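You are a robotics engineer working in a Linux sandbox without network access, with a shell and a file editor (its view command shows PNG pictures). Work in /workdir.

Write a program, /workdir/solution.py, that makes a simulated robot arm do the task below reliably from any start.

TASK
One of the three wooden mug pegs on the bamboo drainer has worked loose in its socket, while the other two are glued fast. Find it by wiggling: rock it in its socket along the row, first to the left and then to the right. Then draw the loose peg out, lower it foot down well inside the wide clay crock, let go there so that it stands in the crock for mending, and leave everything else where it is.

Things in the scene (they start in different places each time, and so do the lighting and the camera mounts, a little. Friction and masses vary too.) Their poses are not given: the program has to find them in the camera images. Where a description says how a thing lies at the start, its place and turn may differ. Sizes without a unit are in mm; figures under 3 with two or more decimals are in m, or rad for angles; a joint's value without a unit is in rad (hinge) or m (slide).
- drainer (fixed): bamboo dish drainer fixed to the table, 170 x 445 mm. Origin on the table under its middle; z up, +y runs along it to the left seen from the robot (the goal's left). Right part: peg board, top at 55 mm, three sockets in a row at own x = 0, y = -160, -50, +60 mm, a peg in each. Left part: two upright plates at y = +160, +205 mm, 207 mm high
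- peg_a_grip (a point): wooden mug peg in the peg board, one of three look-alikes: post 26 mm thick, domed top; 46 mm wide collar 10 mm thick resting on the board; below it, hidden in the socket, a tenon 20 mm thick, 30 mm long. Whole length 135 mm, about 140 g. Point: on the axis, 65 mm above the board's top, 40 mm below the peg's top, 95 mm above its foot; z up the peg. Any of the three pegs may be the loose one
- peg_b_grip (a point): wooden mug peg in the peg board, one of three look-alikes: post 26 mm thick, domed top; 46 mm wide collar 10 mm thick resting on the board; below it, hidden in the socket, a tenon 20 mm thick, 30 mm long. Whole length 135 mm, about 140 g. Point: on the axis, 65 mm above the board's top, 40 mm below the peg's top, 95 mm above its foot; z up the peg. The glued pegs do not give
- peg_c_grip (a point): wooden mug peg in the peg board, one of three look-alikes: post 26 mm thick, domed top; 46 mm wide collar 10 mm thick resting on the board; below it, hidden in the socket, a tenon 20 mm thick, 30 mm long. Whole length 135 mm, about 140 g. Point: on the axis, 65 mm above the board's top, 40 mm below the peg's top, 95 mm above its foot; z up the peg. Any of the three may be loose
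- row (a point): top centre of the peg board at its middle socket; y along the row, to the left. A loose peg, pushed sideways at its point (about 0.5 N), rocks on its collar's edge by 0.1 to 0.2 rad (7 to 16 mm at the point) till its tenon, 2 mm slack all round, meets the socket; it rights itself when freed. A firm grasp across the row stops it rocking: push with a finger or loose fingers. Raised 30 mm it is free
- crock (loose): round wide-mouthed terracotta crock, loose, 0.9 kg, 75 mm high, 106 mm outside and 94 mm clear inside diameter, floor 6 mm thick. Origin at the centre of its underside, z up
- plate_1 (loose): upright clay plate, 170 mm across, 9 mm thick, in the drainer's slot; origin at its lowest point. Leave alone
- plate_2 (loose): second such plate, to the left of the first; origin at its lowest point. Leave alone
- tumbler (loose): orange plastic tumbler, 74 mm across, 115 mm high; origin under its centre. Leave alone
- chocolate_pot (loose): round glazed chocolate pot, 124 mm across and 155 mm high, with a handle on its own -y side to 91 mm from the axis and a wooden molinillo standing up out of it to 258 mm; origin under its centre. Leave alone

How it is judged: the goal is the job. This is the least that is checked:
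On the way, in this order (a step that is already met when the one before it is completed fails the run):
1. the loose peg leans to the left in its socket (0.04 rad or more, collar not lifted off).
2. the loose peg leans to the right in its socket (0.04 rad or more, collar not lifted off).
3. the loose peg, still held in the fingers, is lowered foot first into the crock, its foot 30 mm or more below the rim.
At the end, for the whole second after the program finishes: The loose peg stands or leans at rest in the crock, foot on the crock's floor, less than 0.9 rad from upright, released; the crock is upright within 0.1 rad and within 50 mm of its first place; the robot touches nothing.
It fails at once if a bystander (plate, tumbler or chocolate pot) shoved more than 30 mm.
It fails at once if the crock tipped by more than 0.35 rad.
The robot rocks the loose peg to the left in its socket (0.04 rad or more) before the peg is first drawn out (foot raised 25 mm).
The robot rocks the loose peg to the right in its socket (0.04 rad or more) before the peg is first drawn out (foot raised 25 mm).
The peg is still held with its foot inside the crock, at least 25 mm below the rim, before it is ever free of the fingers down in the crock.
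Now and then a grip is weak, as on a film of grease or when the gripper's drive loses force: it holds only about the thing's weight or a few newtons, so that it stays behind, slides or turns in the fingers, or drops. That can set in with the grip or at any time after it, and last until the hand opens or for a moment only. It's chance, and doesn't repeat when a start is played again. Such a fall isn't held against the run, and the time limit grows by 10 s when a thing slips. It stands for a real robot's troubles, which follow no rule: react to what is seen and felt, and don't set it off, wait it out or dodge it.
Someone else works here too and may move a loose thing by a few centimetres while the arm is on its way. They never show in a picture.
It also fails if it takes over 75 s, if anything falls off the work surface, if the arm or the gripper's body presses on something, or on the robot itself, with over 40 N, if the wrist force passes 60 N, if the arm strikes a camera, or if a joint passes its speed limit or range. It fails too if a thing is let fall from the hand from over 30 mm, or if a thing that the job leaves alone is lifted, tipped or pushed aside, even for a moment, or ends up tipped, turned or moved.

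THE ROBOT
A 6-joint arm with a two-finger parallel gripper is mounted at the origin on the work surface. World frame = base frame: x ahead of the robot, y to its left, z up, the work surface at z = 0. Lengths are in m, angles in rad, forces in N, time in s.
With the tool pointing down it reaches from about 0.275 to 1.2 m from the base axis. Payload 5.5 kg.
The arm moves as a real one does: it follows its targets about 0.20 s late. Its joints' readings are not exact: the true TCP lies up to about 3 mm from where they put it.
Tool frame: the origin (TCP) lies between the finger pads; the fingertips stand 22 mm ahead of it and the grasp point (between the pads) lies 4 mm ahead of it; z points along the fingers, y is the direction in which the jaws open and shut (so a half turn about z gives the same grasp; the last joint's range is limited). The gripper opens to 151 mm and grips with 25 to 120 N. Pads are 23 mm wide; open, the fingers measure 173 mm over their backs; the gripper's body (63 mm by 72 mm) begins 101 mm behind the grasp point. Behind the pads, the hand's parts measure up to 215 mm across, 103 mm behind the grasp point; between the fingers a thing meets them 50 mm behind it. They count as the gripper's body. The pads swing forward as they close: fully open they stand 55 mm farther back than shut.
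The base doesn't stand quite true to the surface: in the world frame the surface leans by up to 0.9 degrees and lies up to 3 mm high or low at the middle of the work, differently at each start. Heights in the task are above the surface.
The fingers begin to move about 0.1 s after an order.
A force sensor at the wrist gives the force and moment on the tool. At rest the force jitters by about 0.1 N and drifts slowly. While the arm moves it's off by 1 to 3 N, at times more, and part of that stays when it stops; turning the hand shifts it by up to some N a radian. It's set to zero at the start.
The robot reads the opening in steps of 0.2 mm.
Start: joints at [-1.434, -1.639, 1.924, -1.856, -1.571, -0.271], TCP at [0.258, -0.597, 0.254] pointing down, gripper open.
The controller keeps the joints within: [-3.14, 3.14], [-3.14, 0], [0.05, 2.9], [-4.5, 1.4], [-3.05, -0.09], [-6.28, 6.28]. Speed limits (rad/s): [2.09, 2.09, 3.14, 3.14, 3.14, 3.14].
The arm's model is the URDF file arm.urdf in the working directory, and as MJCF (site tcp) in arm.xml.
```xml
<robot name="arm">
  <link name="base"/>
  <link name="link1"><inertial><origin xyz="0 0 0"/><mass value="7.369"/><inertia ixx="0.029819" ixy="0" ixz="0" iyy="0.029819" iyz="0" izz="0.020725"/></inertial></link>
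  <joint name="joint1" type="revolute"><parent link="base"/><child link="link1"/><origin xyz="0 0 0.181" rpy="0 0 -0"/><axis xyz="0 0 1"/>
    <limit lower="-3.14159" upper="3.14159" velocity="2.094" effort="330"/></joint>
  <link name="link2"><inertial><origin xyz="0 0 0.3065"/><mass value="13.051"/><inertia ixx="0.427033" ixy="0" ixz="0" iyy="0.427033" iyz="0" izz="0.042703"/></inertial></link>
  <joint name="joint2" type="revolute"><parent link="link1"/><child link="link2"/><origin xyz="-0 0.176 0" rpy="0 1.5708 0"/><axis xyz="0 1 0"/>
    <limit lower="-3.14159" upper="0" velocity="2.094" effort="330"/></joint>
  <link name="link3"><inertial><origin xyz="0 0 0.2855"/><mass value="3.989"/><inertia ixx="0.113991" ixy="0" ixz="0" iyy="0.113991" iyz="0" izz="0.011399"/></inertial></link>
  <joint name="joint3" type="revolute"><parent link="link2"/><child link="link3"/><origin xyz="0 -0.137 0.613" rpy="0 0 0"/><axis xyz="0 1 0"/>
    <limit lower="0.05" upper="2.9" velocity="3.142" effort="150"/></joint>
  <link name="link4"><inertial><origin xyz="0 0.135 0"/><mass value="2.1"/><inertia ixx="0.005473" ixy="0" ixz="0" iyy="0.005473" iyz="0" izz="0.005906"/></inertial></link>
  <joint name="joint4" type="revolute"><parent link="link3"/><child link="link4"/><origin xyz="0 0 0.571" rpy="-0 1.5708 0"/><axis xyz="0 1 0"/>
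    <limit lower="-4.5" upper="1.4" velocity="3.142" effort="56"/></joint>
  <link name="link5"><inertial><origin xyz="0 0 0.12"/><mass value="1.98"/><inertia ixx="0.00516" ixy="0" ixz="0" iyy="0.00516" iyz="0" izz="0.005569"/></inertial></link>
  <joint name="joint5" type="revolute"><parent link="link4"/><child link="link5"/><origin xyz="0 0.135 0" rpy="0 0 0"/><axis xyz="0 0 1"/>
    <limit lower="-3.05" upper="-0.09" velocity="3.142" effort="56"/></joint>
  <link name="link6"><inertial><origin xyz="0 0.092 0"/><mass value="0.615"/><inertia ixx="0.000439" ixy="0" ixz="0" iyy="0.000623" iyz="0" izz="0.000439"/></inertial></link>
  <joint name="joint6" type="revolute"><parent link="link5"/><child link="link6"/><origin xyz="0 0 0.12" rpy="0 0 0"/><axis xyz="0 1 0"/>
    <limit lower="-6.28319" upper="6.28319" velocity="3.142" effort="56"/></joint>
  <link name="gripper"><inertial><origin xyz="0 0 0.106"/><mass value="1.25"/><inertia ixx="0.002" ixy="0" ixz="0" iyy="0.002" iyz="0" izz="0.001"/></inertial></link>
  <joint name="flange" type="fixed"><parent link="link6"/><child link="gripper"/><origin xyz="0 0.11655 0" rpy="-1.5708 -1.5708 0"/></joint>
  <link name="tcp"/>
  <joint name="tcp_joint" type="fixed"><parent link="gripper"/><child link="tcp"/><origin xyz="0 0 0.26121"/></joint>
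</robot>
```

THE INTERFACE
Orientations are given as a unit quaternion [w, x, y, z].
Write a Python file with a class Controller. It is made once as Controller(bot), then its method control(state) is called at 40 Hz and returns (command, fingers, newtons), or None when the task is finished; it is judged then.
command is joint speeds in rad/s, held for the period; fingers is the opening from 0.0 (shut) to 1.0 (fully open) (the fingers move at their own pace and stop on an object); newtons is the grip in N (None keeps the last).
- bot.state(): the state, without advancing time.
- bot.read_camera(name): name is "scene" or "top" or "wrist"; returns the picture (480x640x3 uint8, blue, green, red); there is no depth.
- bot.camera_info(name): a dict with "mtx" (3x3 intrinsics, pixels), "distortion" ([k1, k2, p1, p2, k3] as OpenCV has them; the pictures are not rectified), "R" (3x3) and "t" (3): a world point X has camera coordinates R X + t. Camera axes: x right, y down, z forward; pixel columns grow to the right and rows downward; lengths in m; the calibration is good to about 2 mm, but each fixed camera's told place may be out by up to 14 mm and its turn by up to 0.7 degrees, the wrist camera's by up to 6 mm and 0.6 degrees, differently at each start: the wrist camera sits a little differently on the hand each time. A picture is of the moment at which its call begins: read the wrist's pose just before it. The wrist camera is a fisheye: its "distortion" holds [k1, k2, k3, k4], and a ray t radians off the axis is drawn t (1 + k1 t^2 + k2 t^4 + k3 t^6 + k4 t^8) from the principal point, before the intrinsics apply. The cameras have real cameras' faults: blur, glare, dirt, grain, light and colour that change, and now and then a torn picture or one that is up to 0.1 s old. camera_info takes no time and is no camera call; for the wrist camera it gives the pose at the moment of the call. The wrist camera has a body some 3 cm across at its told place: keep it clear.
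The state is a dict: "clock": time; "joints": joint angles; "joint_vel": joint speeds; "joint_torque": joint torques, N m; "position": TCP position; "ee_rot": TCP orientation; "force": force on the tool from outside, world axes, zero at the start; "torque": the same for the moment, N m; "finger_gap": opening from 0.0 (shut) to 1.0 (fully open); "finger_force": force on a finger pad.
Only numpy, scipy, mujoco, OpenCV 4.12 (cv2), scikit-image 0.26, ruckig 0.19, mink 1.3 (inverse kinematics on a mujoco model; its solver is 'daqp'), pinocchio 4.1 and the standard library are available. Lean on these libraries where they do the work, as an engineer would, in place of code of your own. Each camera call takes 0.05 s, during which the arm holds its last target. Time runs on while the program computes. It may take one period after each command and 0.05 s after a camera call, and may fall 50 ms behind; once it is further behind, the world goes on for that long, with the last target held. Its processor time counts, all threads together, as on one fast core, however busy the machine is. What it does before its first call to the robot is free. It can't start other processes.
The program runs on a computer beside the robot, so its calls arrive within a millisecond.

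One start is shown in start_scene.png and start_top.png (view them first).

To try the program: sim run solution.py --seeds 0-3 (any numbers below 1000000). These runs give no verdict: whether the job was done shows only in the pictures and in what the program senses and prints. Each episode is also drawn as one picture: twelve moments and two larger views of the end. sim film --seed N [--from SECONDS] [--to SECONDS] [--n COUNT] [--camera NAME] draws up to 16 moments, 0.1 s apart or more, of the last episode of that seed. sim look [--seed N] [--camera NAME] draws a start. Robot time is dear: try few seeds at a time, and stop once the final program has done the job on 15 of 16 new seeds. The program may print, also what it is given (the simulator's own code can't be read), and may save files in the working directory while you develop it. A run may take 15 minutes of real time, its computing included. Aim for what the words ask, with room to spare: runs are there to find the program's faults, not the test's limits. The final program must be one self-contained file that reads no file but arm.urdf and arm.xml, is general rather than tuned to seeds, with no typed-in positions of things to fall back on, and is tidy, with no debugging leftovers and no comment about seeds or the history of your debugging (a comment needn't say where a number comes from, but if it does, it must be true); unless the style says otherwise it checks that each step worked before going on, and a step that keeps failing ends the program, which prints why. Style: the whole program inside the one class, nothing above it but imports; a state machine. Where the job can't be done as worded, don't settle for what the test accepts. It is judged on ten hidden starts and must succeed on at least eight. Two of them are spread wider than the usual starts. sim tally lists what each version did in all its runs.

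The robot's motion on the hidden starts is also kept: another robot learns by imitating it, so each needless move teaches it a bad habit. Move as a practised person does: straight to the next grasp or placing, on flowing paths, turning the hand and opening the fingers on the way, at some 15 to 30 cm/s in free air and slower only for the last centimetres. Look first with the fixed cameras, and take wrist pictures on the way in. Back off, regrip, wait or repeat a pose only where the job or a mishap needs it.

View /workdir/start_scene.png

View /workdir/start_top.png

```bash
cd /workdir; ls -la; cat arm.xml; sim --help; nproc; free -g
```

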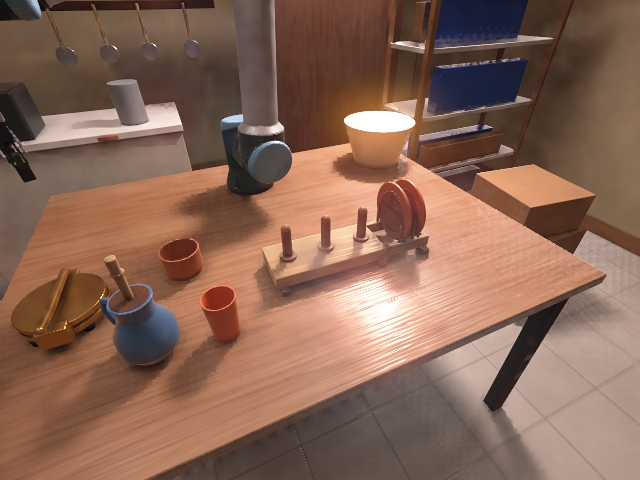

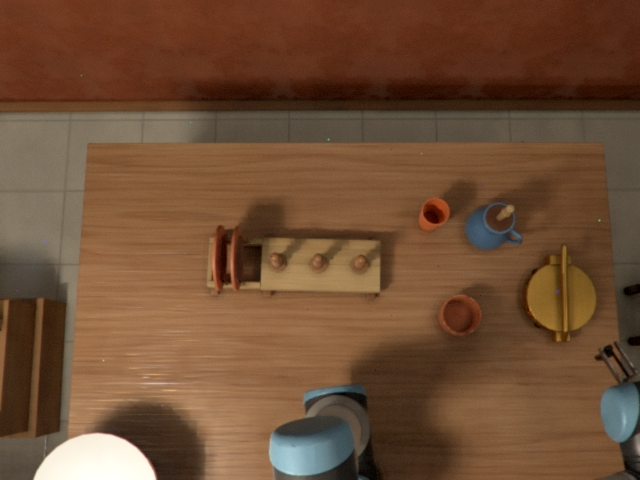

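```text
total 764
drwxr-xr-x  3 agent agent   4096 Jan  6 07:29 .
drwxr-xr-x 23 root  root    4096 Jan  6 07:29 ..
-rw-r--r--  1 agent agent   2863 Jan  1  1970 arm.urdf
-rw-r--r--  1 agent agent   1917 Jan  1  1970 arm.xml
drwxr-xr-x  2 agent agent   4096 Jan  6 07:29 pics
-rw-r--r--  1 agent agent 366871 Jan  1  1970 start_scene.png
-rw-r--r--  1 agent agent 390514 Jan  1  1970 start_top.png
<mujoco model="arm">
  <compiler angle="radian" eulerseq="XYZ"/>
  <worldbody>
    <body name="link1" pos="0 0 0.181" euler="0 0 -0">
      <joint name="joint1" axis="0 0 1" range="-3.14159 3.14159" armature="7.42"/>
      <inertial pos="0 0 0" mass="7.369" fullinertia="0.029819 0.029819 0.020725 0 0 0"/>
      <body name="link2" pos="-0 0.176 0" euler="0 1.5708 0">
        <joint name="joint2" axis="0 1 0" range="-3.14159 0" armature="7.43"/>
        <inertial pos="0 0 0.3065" mass="13.051" fullinertia="0.427033 0.427033 0.042703 0 0 0"/>
        <body name="link3" pos="0 -0.137 0.613" euler="0 0 0">
          <joint name="joint3" axis="0 1 0" range="0.05 2.9" armature="2.79"/>
          <inertial pos="0 0 0.2855" mass="3.989" fullinertia="0.113991 0.113991 0.011399 0 0 0"/>
          <body name="link4" pos="0 0 0.571" euler="-0 1.5708 0">
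            <joint name="joint4" axis="0 1 0" range="-4.5 1.4" armature="0.85"/>
            <inertial pos="0 0.135 0" mass="2.1" fullinertia="0.005473 0.005473 0.005906 0 0 0"/>
            <body name="link5" pos="0 0.135 0" euler="0 0 0">
              <joint name="joint5" axis="0 0 1" range="-3.05 -0.09" armature="0.842"/>
              <inertial pos="0 0 0.12" mass="1.98" fullinertia="0.00516 0.00516 0.005569 0 0 0"/>
              <body name="link6" pos="0 0 0.12" euler="0 0 0">
                <joint name="joint6" axis="0 1 0" range="-6.28319 6.28319" armature="0.833"/>
                <inertial pos="0 0.092 0" mass="0.615" fullinertia="0.000439 0.000623 0.000439 0 0 0"/>
                <body name="gripper" pos="0 0.11655 0" euler="-1.5708 -1.5708 0">
                  <inertial pos="0 0 0.106" mass="1.25" diaginertia="0.002 0.002 0.001"/>
                  <site name="tcp" pos="0 0 0.26121"/>
                </body>
              </body>
            </body>
          </body>
        </body>
      </body>
    </body>
  </worldbody>
</mujoco>usage: sim [-h] {run,look,film,tally} ...

positional arguments:
  {run,look,film,tally}

options:
  -h, --help            show this help message and exit
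4
               total        used        free      shared  buff/cache   available
Mem:               7           0           7           0           0           7
Swap:              0           0           0
```

```bash
cd /workdir; for c in run look film tally; do sim $c --help; done; ls pics; which python python3; python3 -V; python3 -c "import mujoco,cv2,scipy,matplotlib;print(mujoco.__version__)"
```

```text
usage: sim run [-h] [--seeds SEEDS] [--film] program

positional arguments:
  program

options:
  -h, --help     show this help message and exit
  --seeds SEEDS
  --film
usage: sim look [-h] [--seed SEED] [--camera CAMERA]

options:
  -h, --help       show this help message and exit
  --seed SEED
  --camera CAMERA
usage: sim film [-h] [--seed SEED] [--from START] [--to STOP] [--n N]
                [--camera CAMERA]

options:
  -h, --help       show this help message and exit
  --seed SEED
  --from START
  --to STOP
  --n N
  --camera CAMERA
usage: sim tally [-h] [program]

positional arguments:
  program

options:
  -h, --help  show this help message and exit
/bin/python
/bin/python3
Python 3.13.15
Traceback (most recent call last):
  File "<string>", line 1, in <module>
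    import mujoco,cv2,scipy,matplotlib;print(mujoco.__version__)
    ^^^^^^^^^^^^^^^^^^^^^^^^^^^^^^^^^^
ModuleNotFoundError: No module named 'matplotlib'
```

```bash
cd /workdir; for s in 0 1 2 3 4 5; do sim look --seed $s --camera top; done; sim look --seed 0 --camera wrist; sim look --seed 1; ls -la pics
```

```text
picture: /workdir/pics/look_1.png
picture: /workdir/pics/look_2.png
picture: /workdir/pics/look_3.png
picture: /workdir/pics/look_4.png
picture: /workdir/pics/look_5.png
picture: /workdir/pics/look_6.png
picture: /workdir/pics/look_7.png
picture: /workdir/pics/look_8.png
total 3040
drwxr-xr-x 2 agent agent   4096 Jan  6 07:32 .
drwxr-xr-x 3 agent agent   4096 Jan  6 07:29 ..
-rw-r--r-- 1 agent agent 379190 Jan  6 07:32 look_1.png
-rw-r--r-- 1 agent agent 383950 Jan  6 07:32 look_2.png
-rw-r--r-- 1 agent agent 430753 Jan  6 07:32 look_3.png
-rw-r--r-- 1 agent agent 389085 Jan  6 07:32 look_4.png
-rw-r--r-- 1 agent agent 383174 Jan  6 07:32 look_5.png
-rw-r--r-- 1 agent agent 381682 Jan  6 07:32 look_6.png
-rw-r--r-- 1 agent agent 374392 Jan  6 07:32 look_7.png
-rw-r--r-- 1 agent agent 365660 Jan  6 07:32 look_8.png
```

```bash
cd /workdir; mkdir -p dev; cat > dev/mont.py <<'E'
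import cv2,sys,numpy as np
out=sys.argv[1]; n=int(sys.argv[2]); ims=[cv2.imread(f) for f in sys.argv[3:]]
while len(ims)%n: ims.append(np.zeros_like(ims[0]))
cv2.imwrite(out,np.vstack([np.hstack(ims[i:i+n]) for i in range(0,len(ims),n)]))
E
python dev/mont.py dev/m.png 3 pics/look_{1..8}.png
```

View /workdir/dev/m.png

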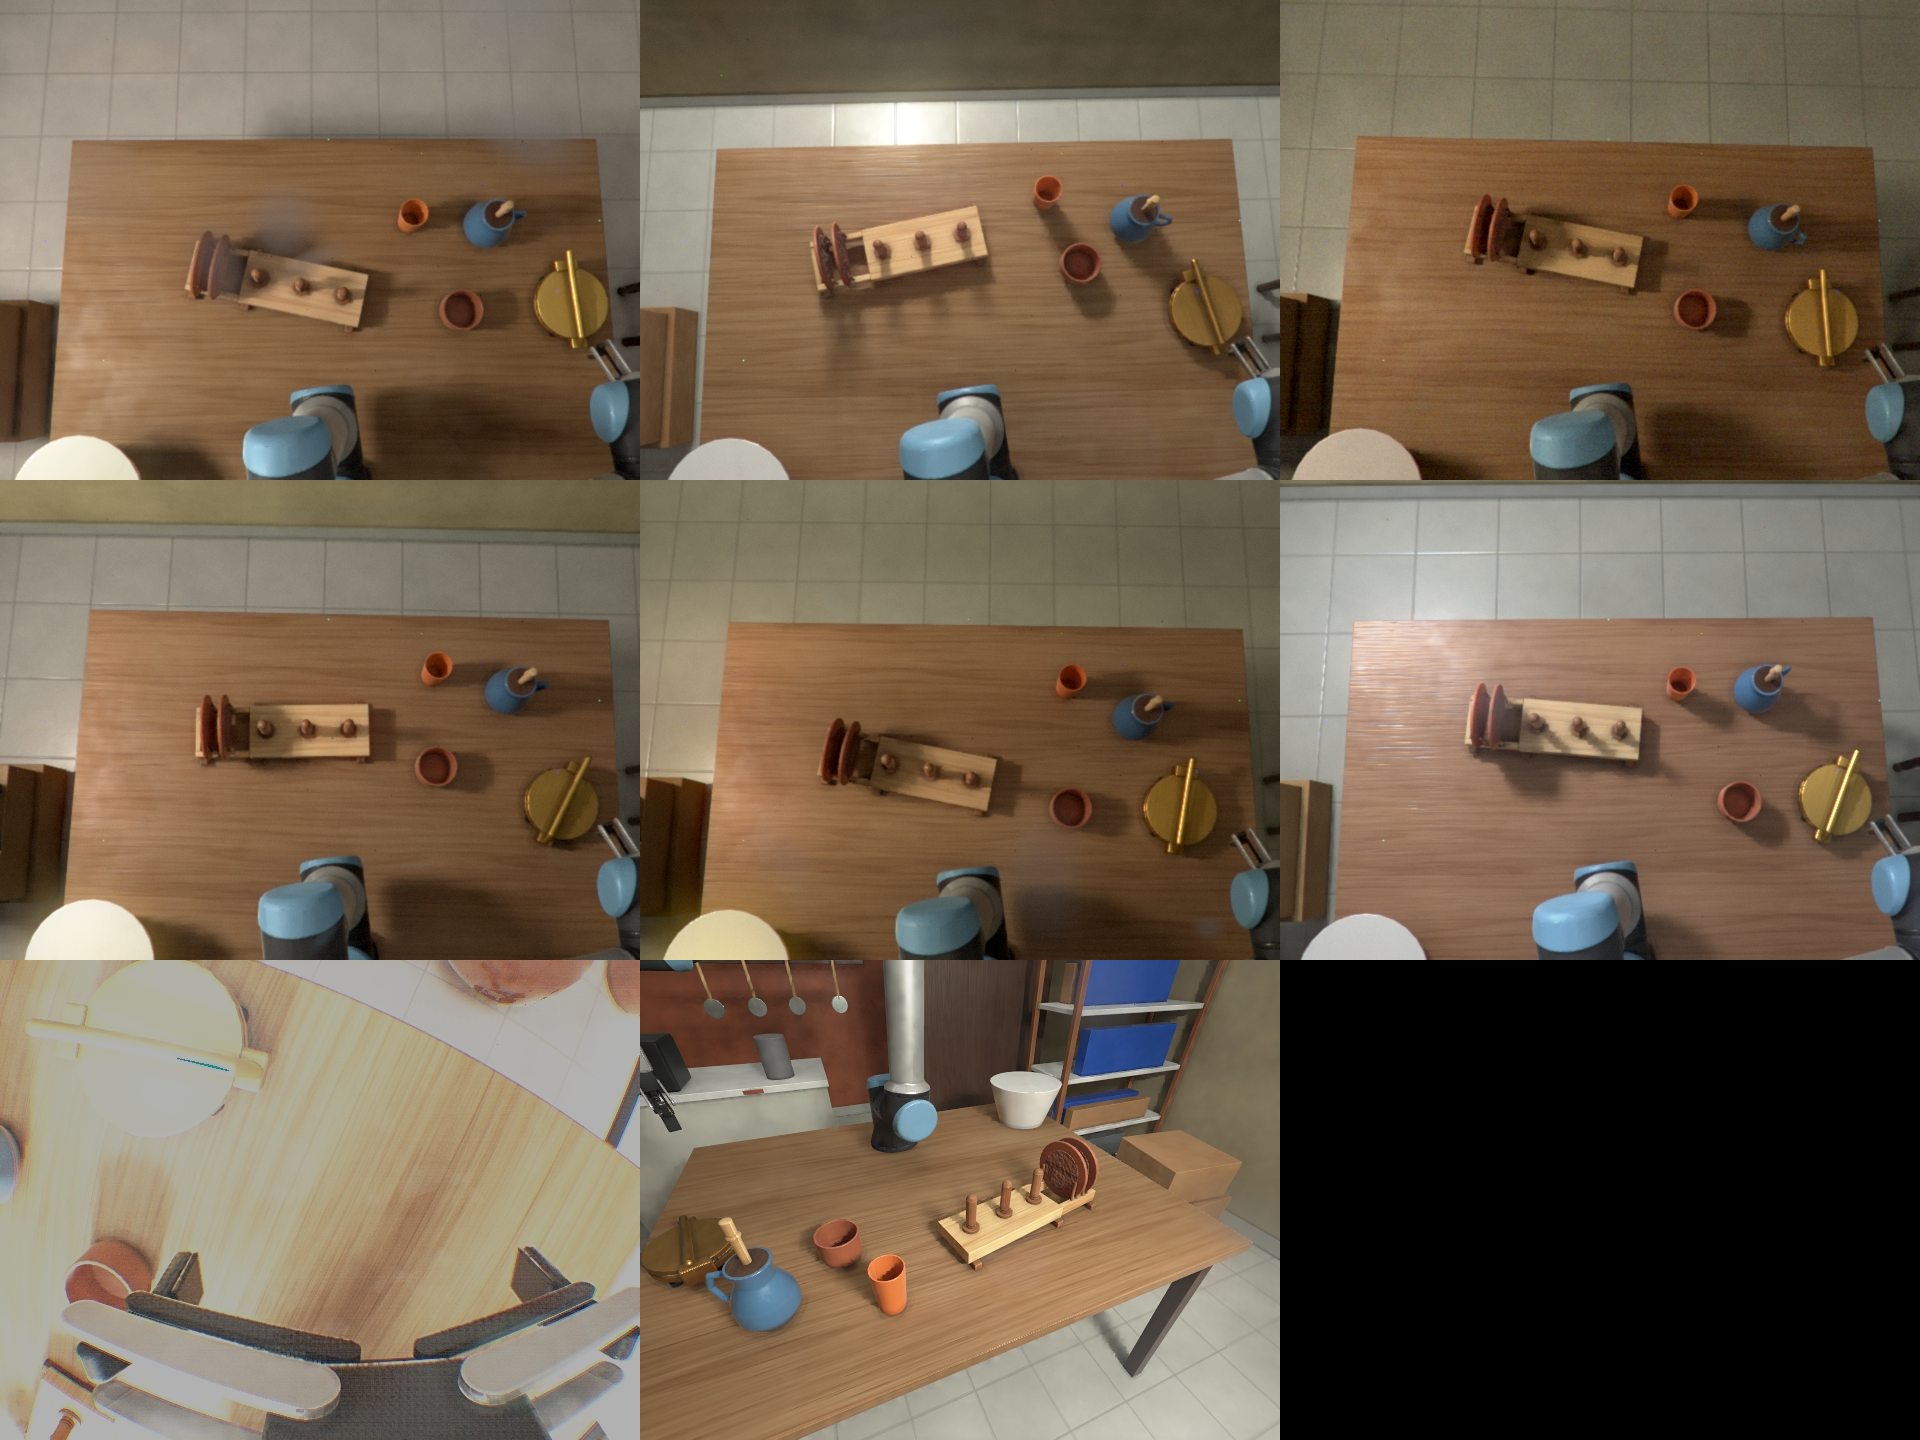

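```bash
cd /workdir; mkdir -p data; cat > dev/grab.py <<'E'
import numpy as np, pickle, time, os, glob
class Controller:
    def __init__(s,bot):
        s.bot=bot
    def control(s,st):
        d={'state':st}
        for n in ('top','scene','wrist'):
            d[n]=[(s.bot.camera_info(n),s.bot.read_camera(n)) for _ in range(2)]
        k=len(glob.glob('/workdir/data/g*.pkl'))
        f='/workdir/data/g%d_%d.pkl'%(k,os.getpid())
        pickle.dump(d,open(f,'wb'))
        print(f,st)
        for n in ('top','scene','wrist'): print(n,d[n][0][0])
        return None
E
time sim run dev/grab.py --seeds 0-1; ls data
```

```text
seed 0: ran (1.6 s)
  peaks (forces smoothed over 0.04 s; joint_speed as a share of its limit): {'wrist_N': 0.03, 'joint_speed': 0.0}
  printed:
    /workdir/data/g1_1431.pkl {'clock': 0.0, 'joints': array([-1.43400879, -1.63870468,  1.92421668, -1.85629663, -1.5708001 ,
           -0.27102295]), 'joint_vel': array([ 0.00101475, -0.00036828, -0.00146251, -0.00093934, -0.0005851 ,
           -0.00012259]), 'joint_torque': array([-3.05204757e-01, -3.95672327e+01, -4.73507044e+01, -4.56164091e+00,
           -4.70882577e-03,  1.53271561e-03]), 'position': array([ 0.25777426, -0.59670758,  0.25400226]), 'ee_rot': array([-3.15945693e-06,  8.35643562e-01, -5.49272097e-01, -5.26952063e-06]), 'force': array([0., 0., 0.]), 'torque': array([-5.38505407e-05, -7.57694312e-04,  4.58337169e-04]), 'finger_force': 0.0, 'finger_gap': 0.9994562334217507}
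    top {'mtx': array([[608.8       ,   0.        , 326.96666667],
           [  0.        , 608.8       , 256.03333333],
           [  0.        ,   0.        ,   1.        ]]), 'distortion': array([-0.0193,  0.    ,  0.    ,  0.    ,  0.    ]), 'R': array([[-0.01299206, -0.99988159, -0.00824671],
           [-0.98447457,  0.01423479, -0.17494911],
           [ 0.17504578,  0.00584572, -0.98454294]]), 't': array([0.03013095, 0.60721623, 1.56892879])}
    scene {'mtx': array([[328.8,   0. , 319.5],
           [  0. , 328.8, 239.5],
           [  0. ,   0. ,   1. ]]), 'distortion': array([-0.0076,  0.0103,  0.    ,  0.    ,  0.    ]), 'R': array([[ 0.35359864,  0.93526841,  0.01552439],
           [ 0.58025186, -0.20629904, -0.78787593],
           [-0.7336728 ,  0.28759991, -0.6156383 ]]), 't': array([-0.2413877 , -0.25144573,  1.37020265])}
    wrist {'mtx': array([[419.3,   0. , 319.5],
           [  0. , 419. , 239.5],
           [  0. ,   0. ,   1. ]]), 'distortion': array([-0.012,  0.   ,  0.   ,  0.   ]), 'R': array([[-9.17667610e-01, -3.97348902e-01,  8.47449666e-05],
           [-3.72901689e-01,  8.61280983e-01,  3.45165756e-01],
           [-1.37224223e-01,  3.16715833e-01, -9.38541738e-01]]), 't': array([0.01743657, 0.54052744, 0.68312672])}
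seed 1: ran (1.6 s)
  peaks (forces smoothed over 0.04 s; joint_speed as a share of its limit): {'wrist_N': 0.03, 'joint_speed': 0.0}
  printed:
    /workdir/data/g0_1432.pkl {'clock': 0.0, 'joints': array([-1.43399808, -1.63869489,  1.92420199, -1.85630746, -1.57079701,
           -0.27099466]), 'joint_vel': array([-0.00061259,  0.00016803, -0.00190828,  0.00070587,  0.00085604,
            0.00148017]), 'joint_torque': array([ 4.85505843e-01, -4.01859707e+01, -4.72313195e+01, -4.53787026e+00,
            4.09573847e-02,  3.22196613e-03]), 'position': array([ 0.25778355, -0.59671726,  0.25400724]), 'ee_rot': array([ 1.74113289e-06,  8.35638735e-01, -5.49279441e-01,  1.07090802e-06]), 'force': array([0., 0., 0.]), 'torque': array([0.00878211, 0.0058544 , 0.00330919]), 'finger_force': 0.0, 'finger_gap': 0.9994562334217507}
    top {'mtx': array([[608.8       ,   0.        , 326.96666667],
           [  0.        , 608.8       , 256.03333333],
           [  0.        ,   0.        ,   1.        ]]), 'distortion': array([-0.0193,  0.    ,  0.    ,  0.    ,  0.    ]), 'R': array([[-0.01971602, -0.99975758, -0.00980069],
           [-0.98532314,  0.02109191, -0.16939138],
           [ 0.16955703,  0.00631712, -0.98550013]]), 't': array([0.06362137, 0.59320613, 1.58856039])}
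    scene {'mtx': array([[328.8,   0. , 319.5],
           [  0. , 328.8, 239.5],
           [  0. ,   0. ,   1. ]]), 'distortion': array([-0.0076,  0.0103,  0.    ,  0.    ,  0.    ]), 'R': array([[ 0.3836325 ,  0.92346558,  0.00611715],
           [ 0.53994946, -0.21892596, -0.81272751],
           [-0.74918668,  0.31509164, -0.58261186]]), 't': array([-0.26771563, -0.24273978,  1.35650059])}
    wrist {'mtx': array([[419.3,   0. , 319.5],
           [  0. , 419. , 239.5],
           [  0. ,   0. ,   1. ]]), 'distortion': array([-0.012,  0.   ,  0.   ,  0.   ]), 'R': array([[-9.17667547e-01, -3.97349047e-01,  8.45969570e-05],
           [-3.72901859e-01,  8.61280873e-01,  3.45165847e-01],
           [-1.37224182e-01,  3.16715950e-01, -9.38541705e-01]]), 't': array([0.01744091, 0.540528  , 0.68312599])}
2 run
g0_1432.pkl
g1_1431.pkl

real	0m12.478s
user	0m0.067s
sys	0m0.013s
```

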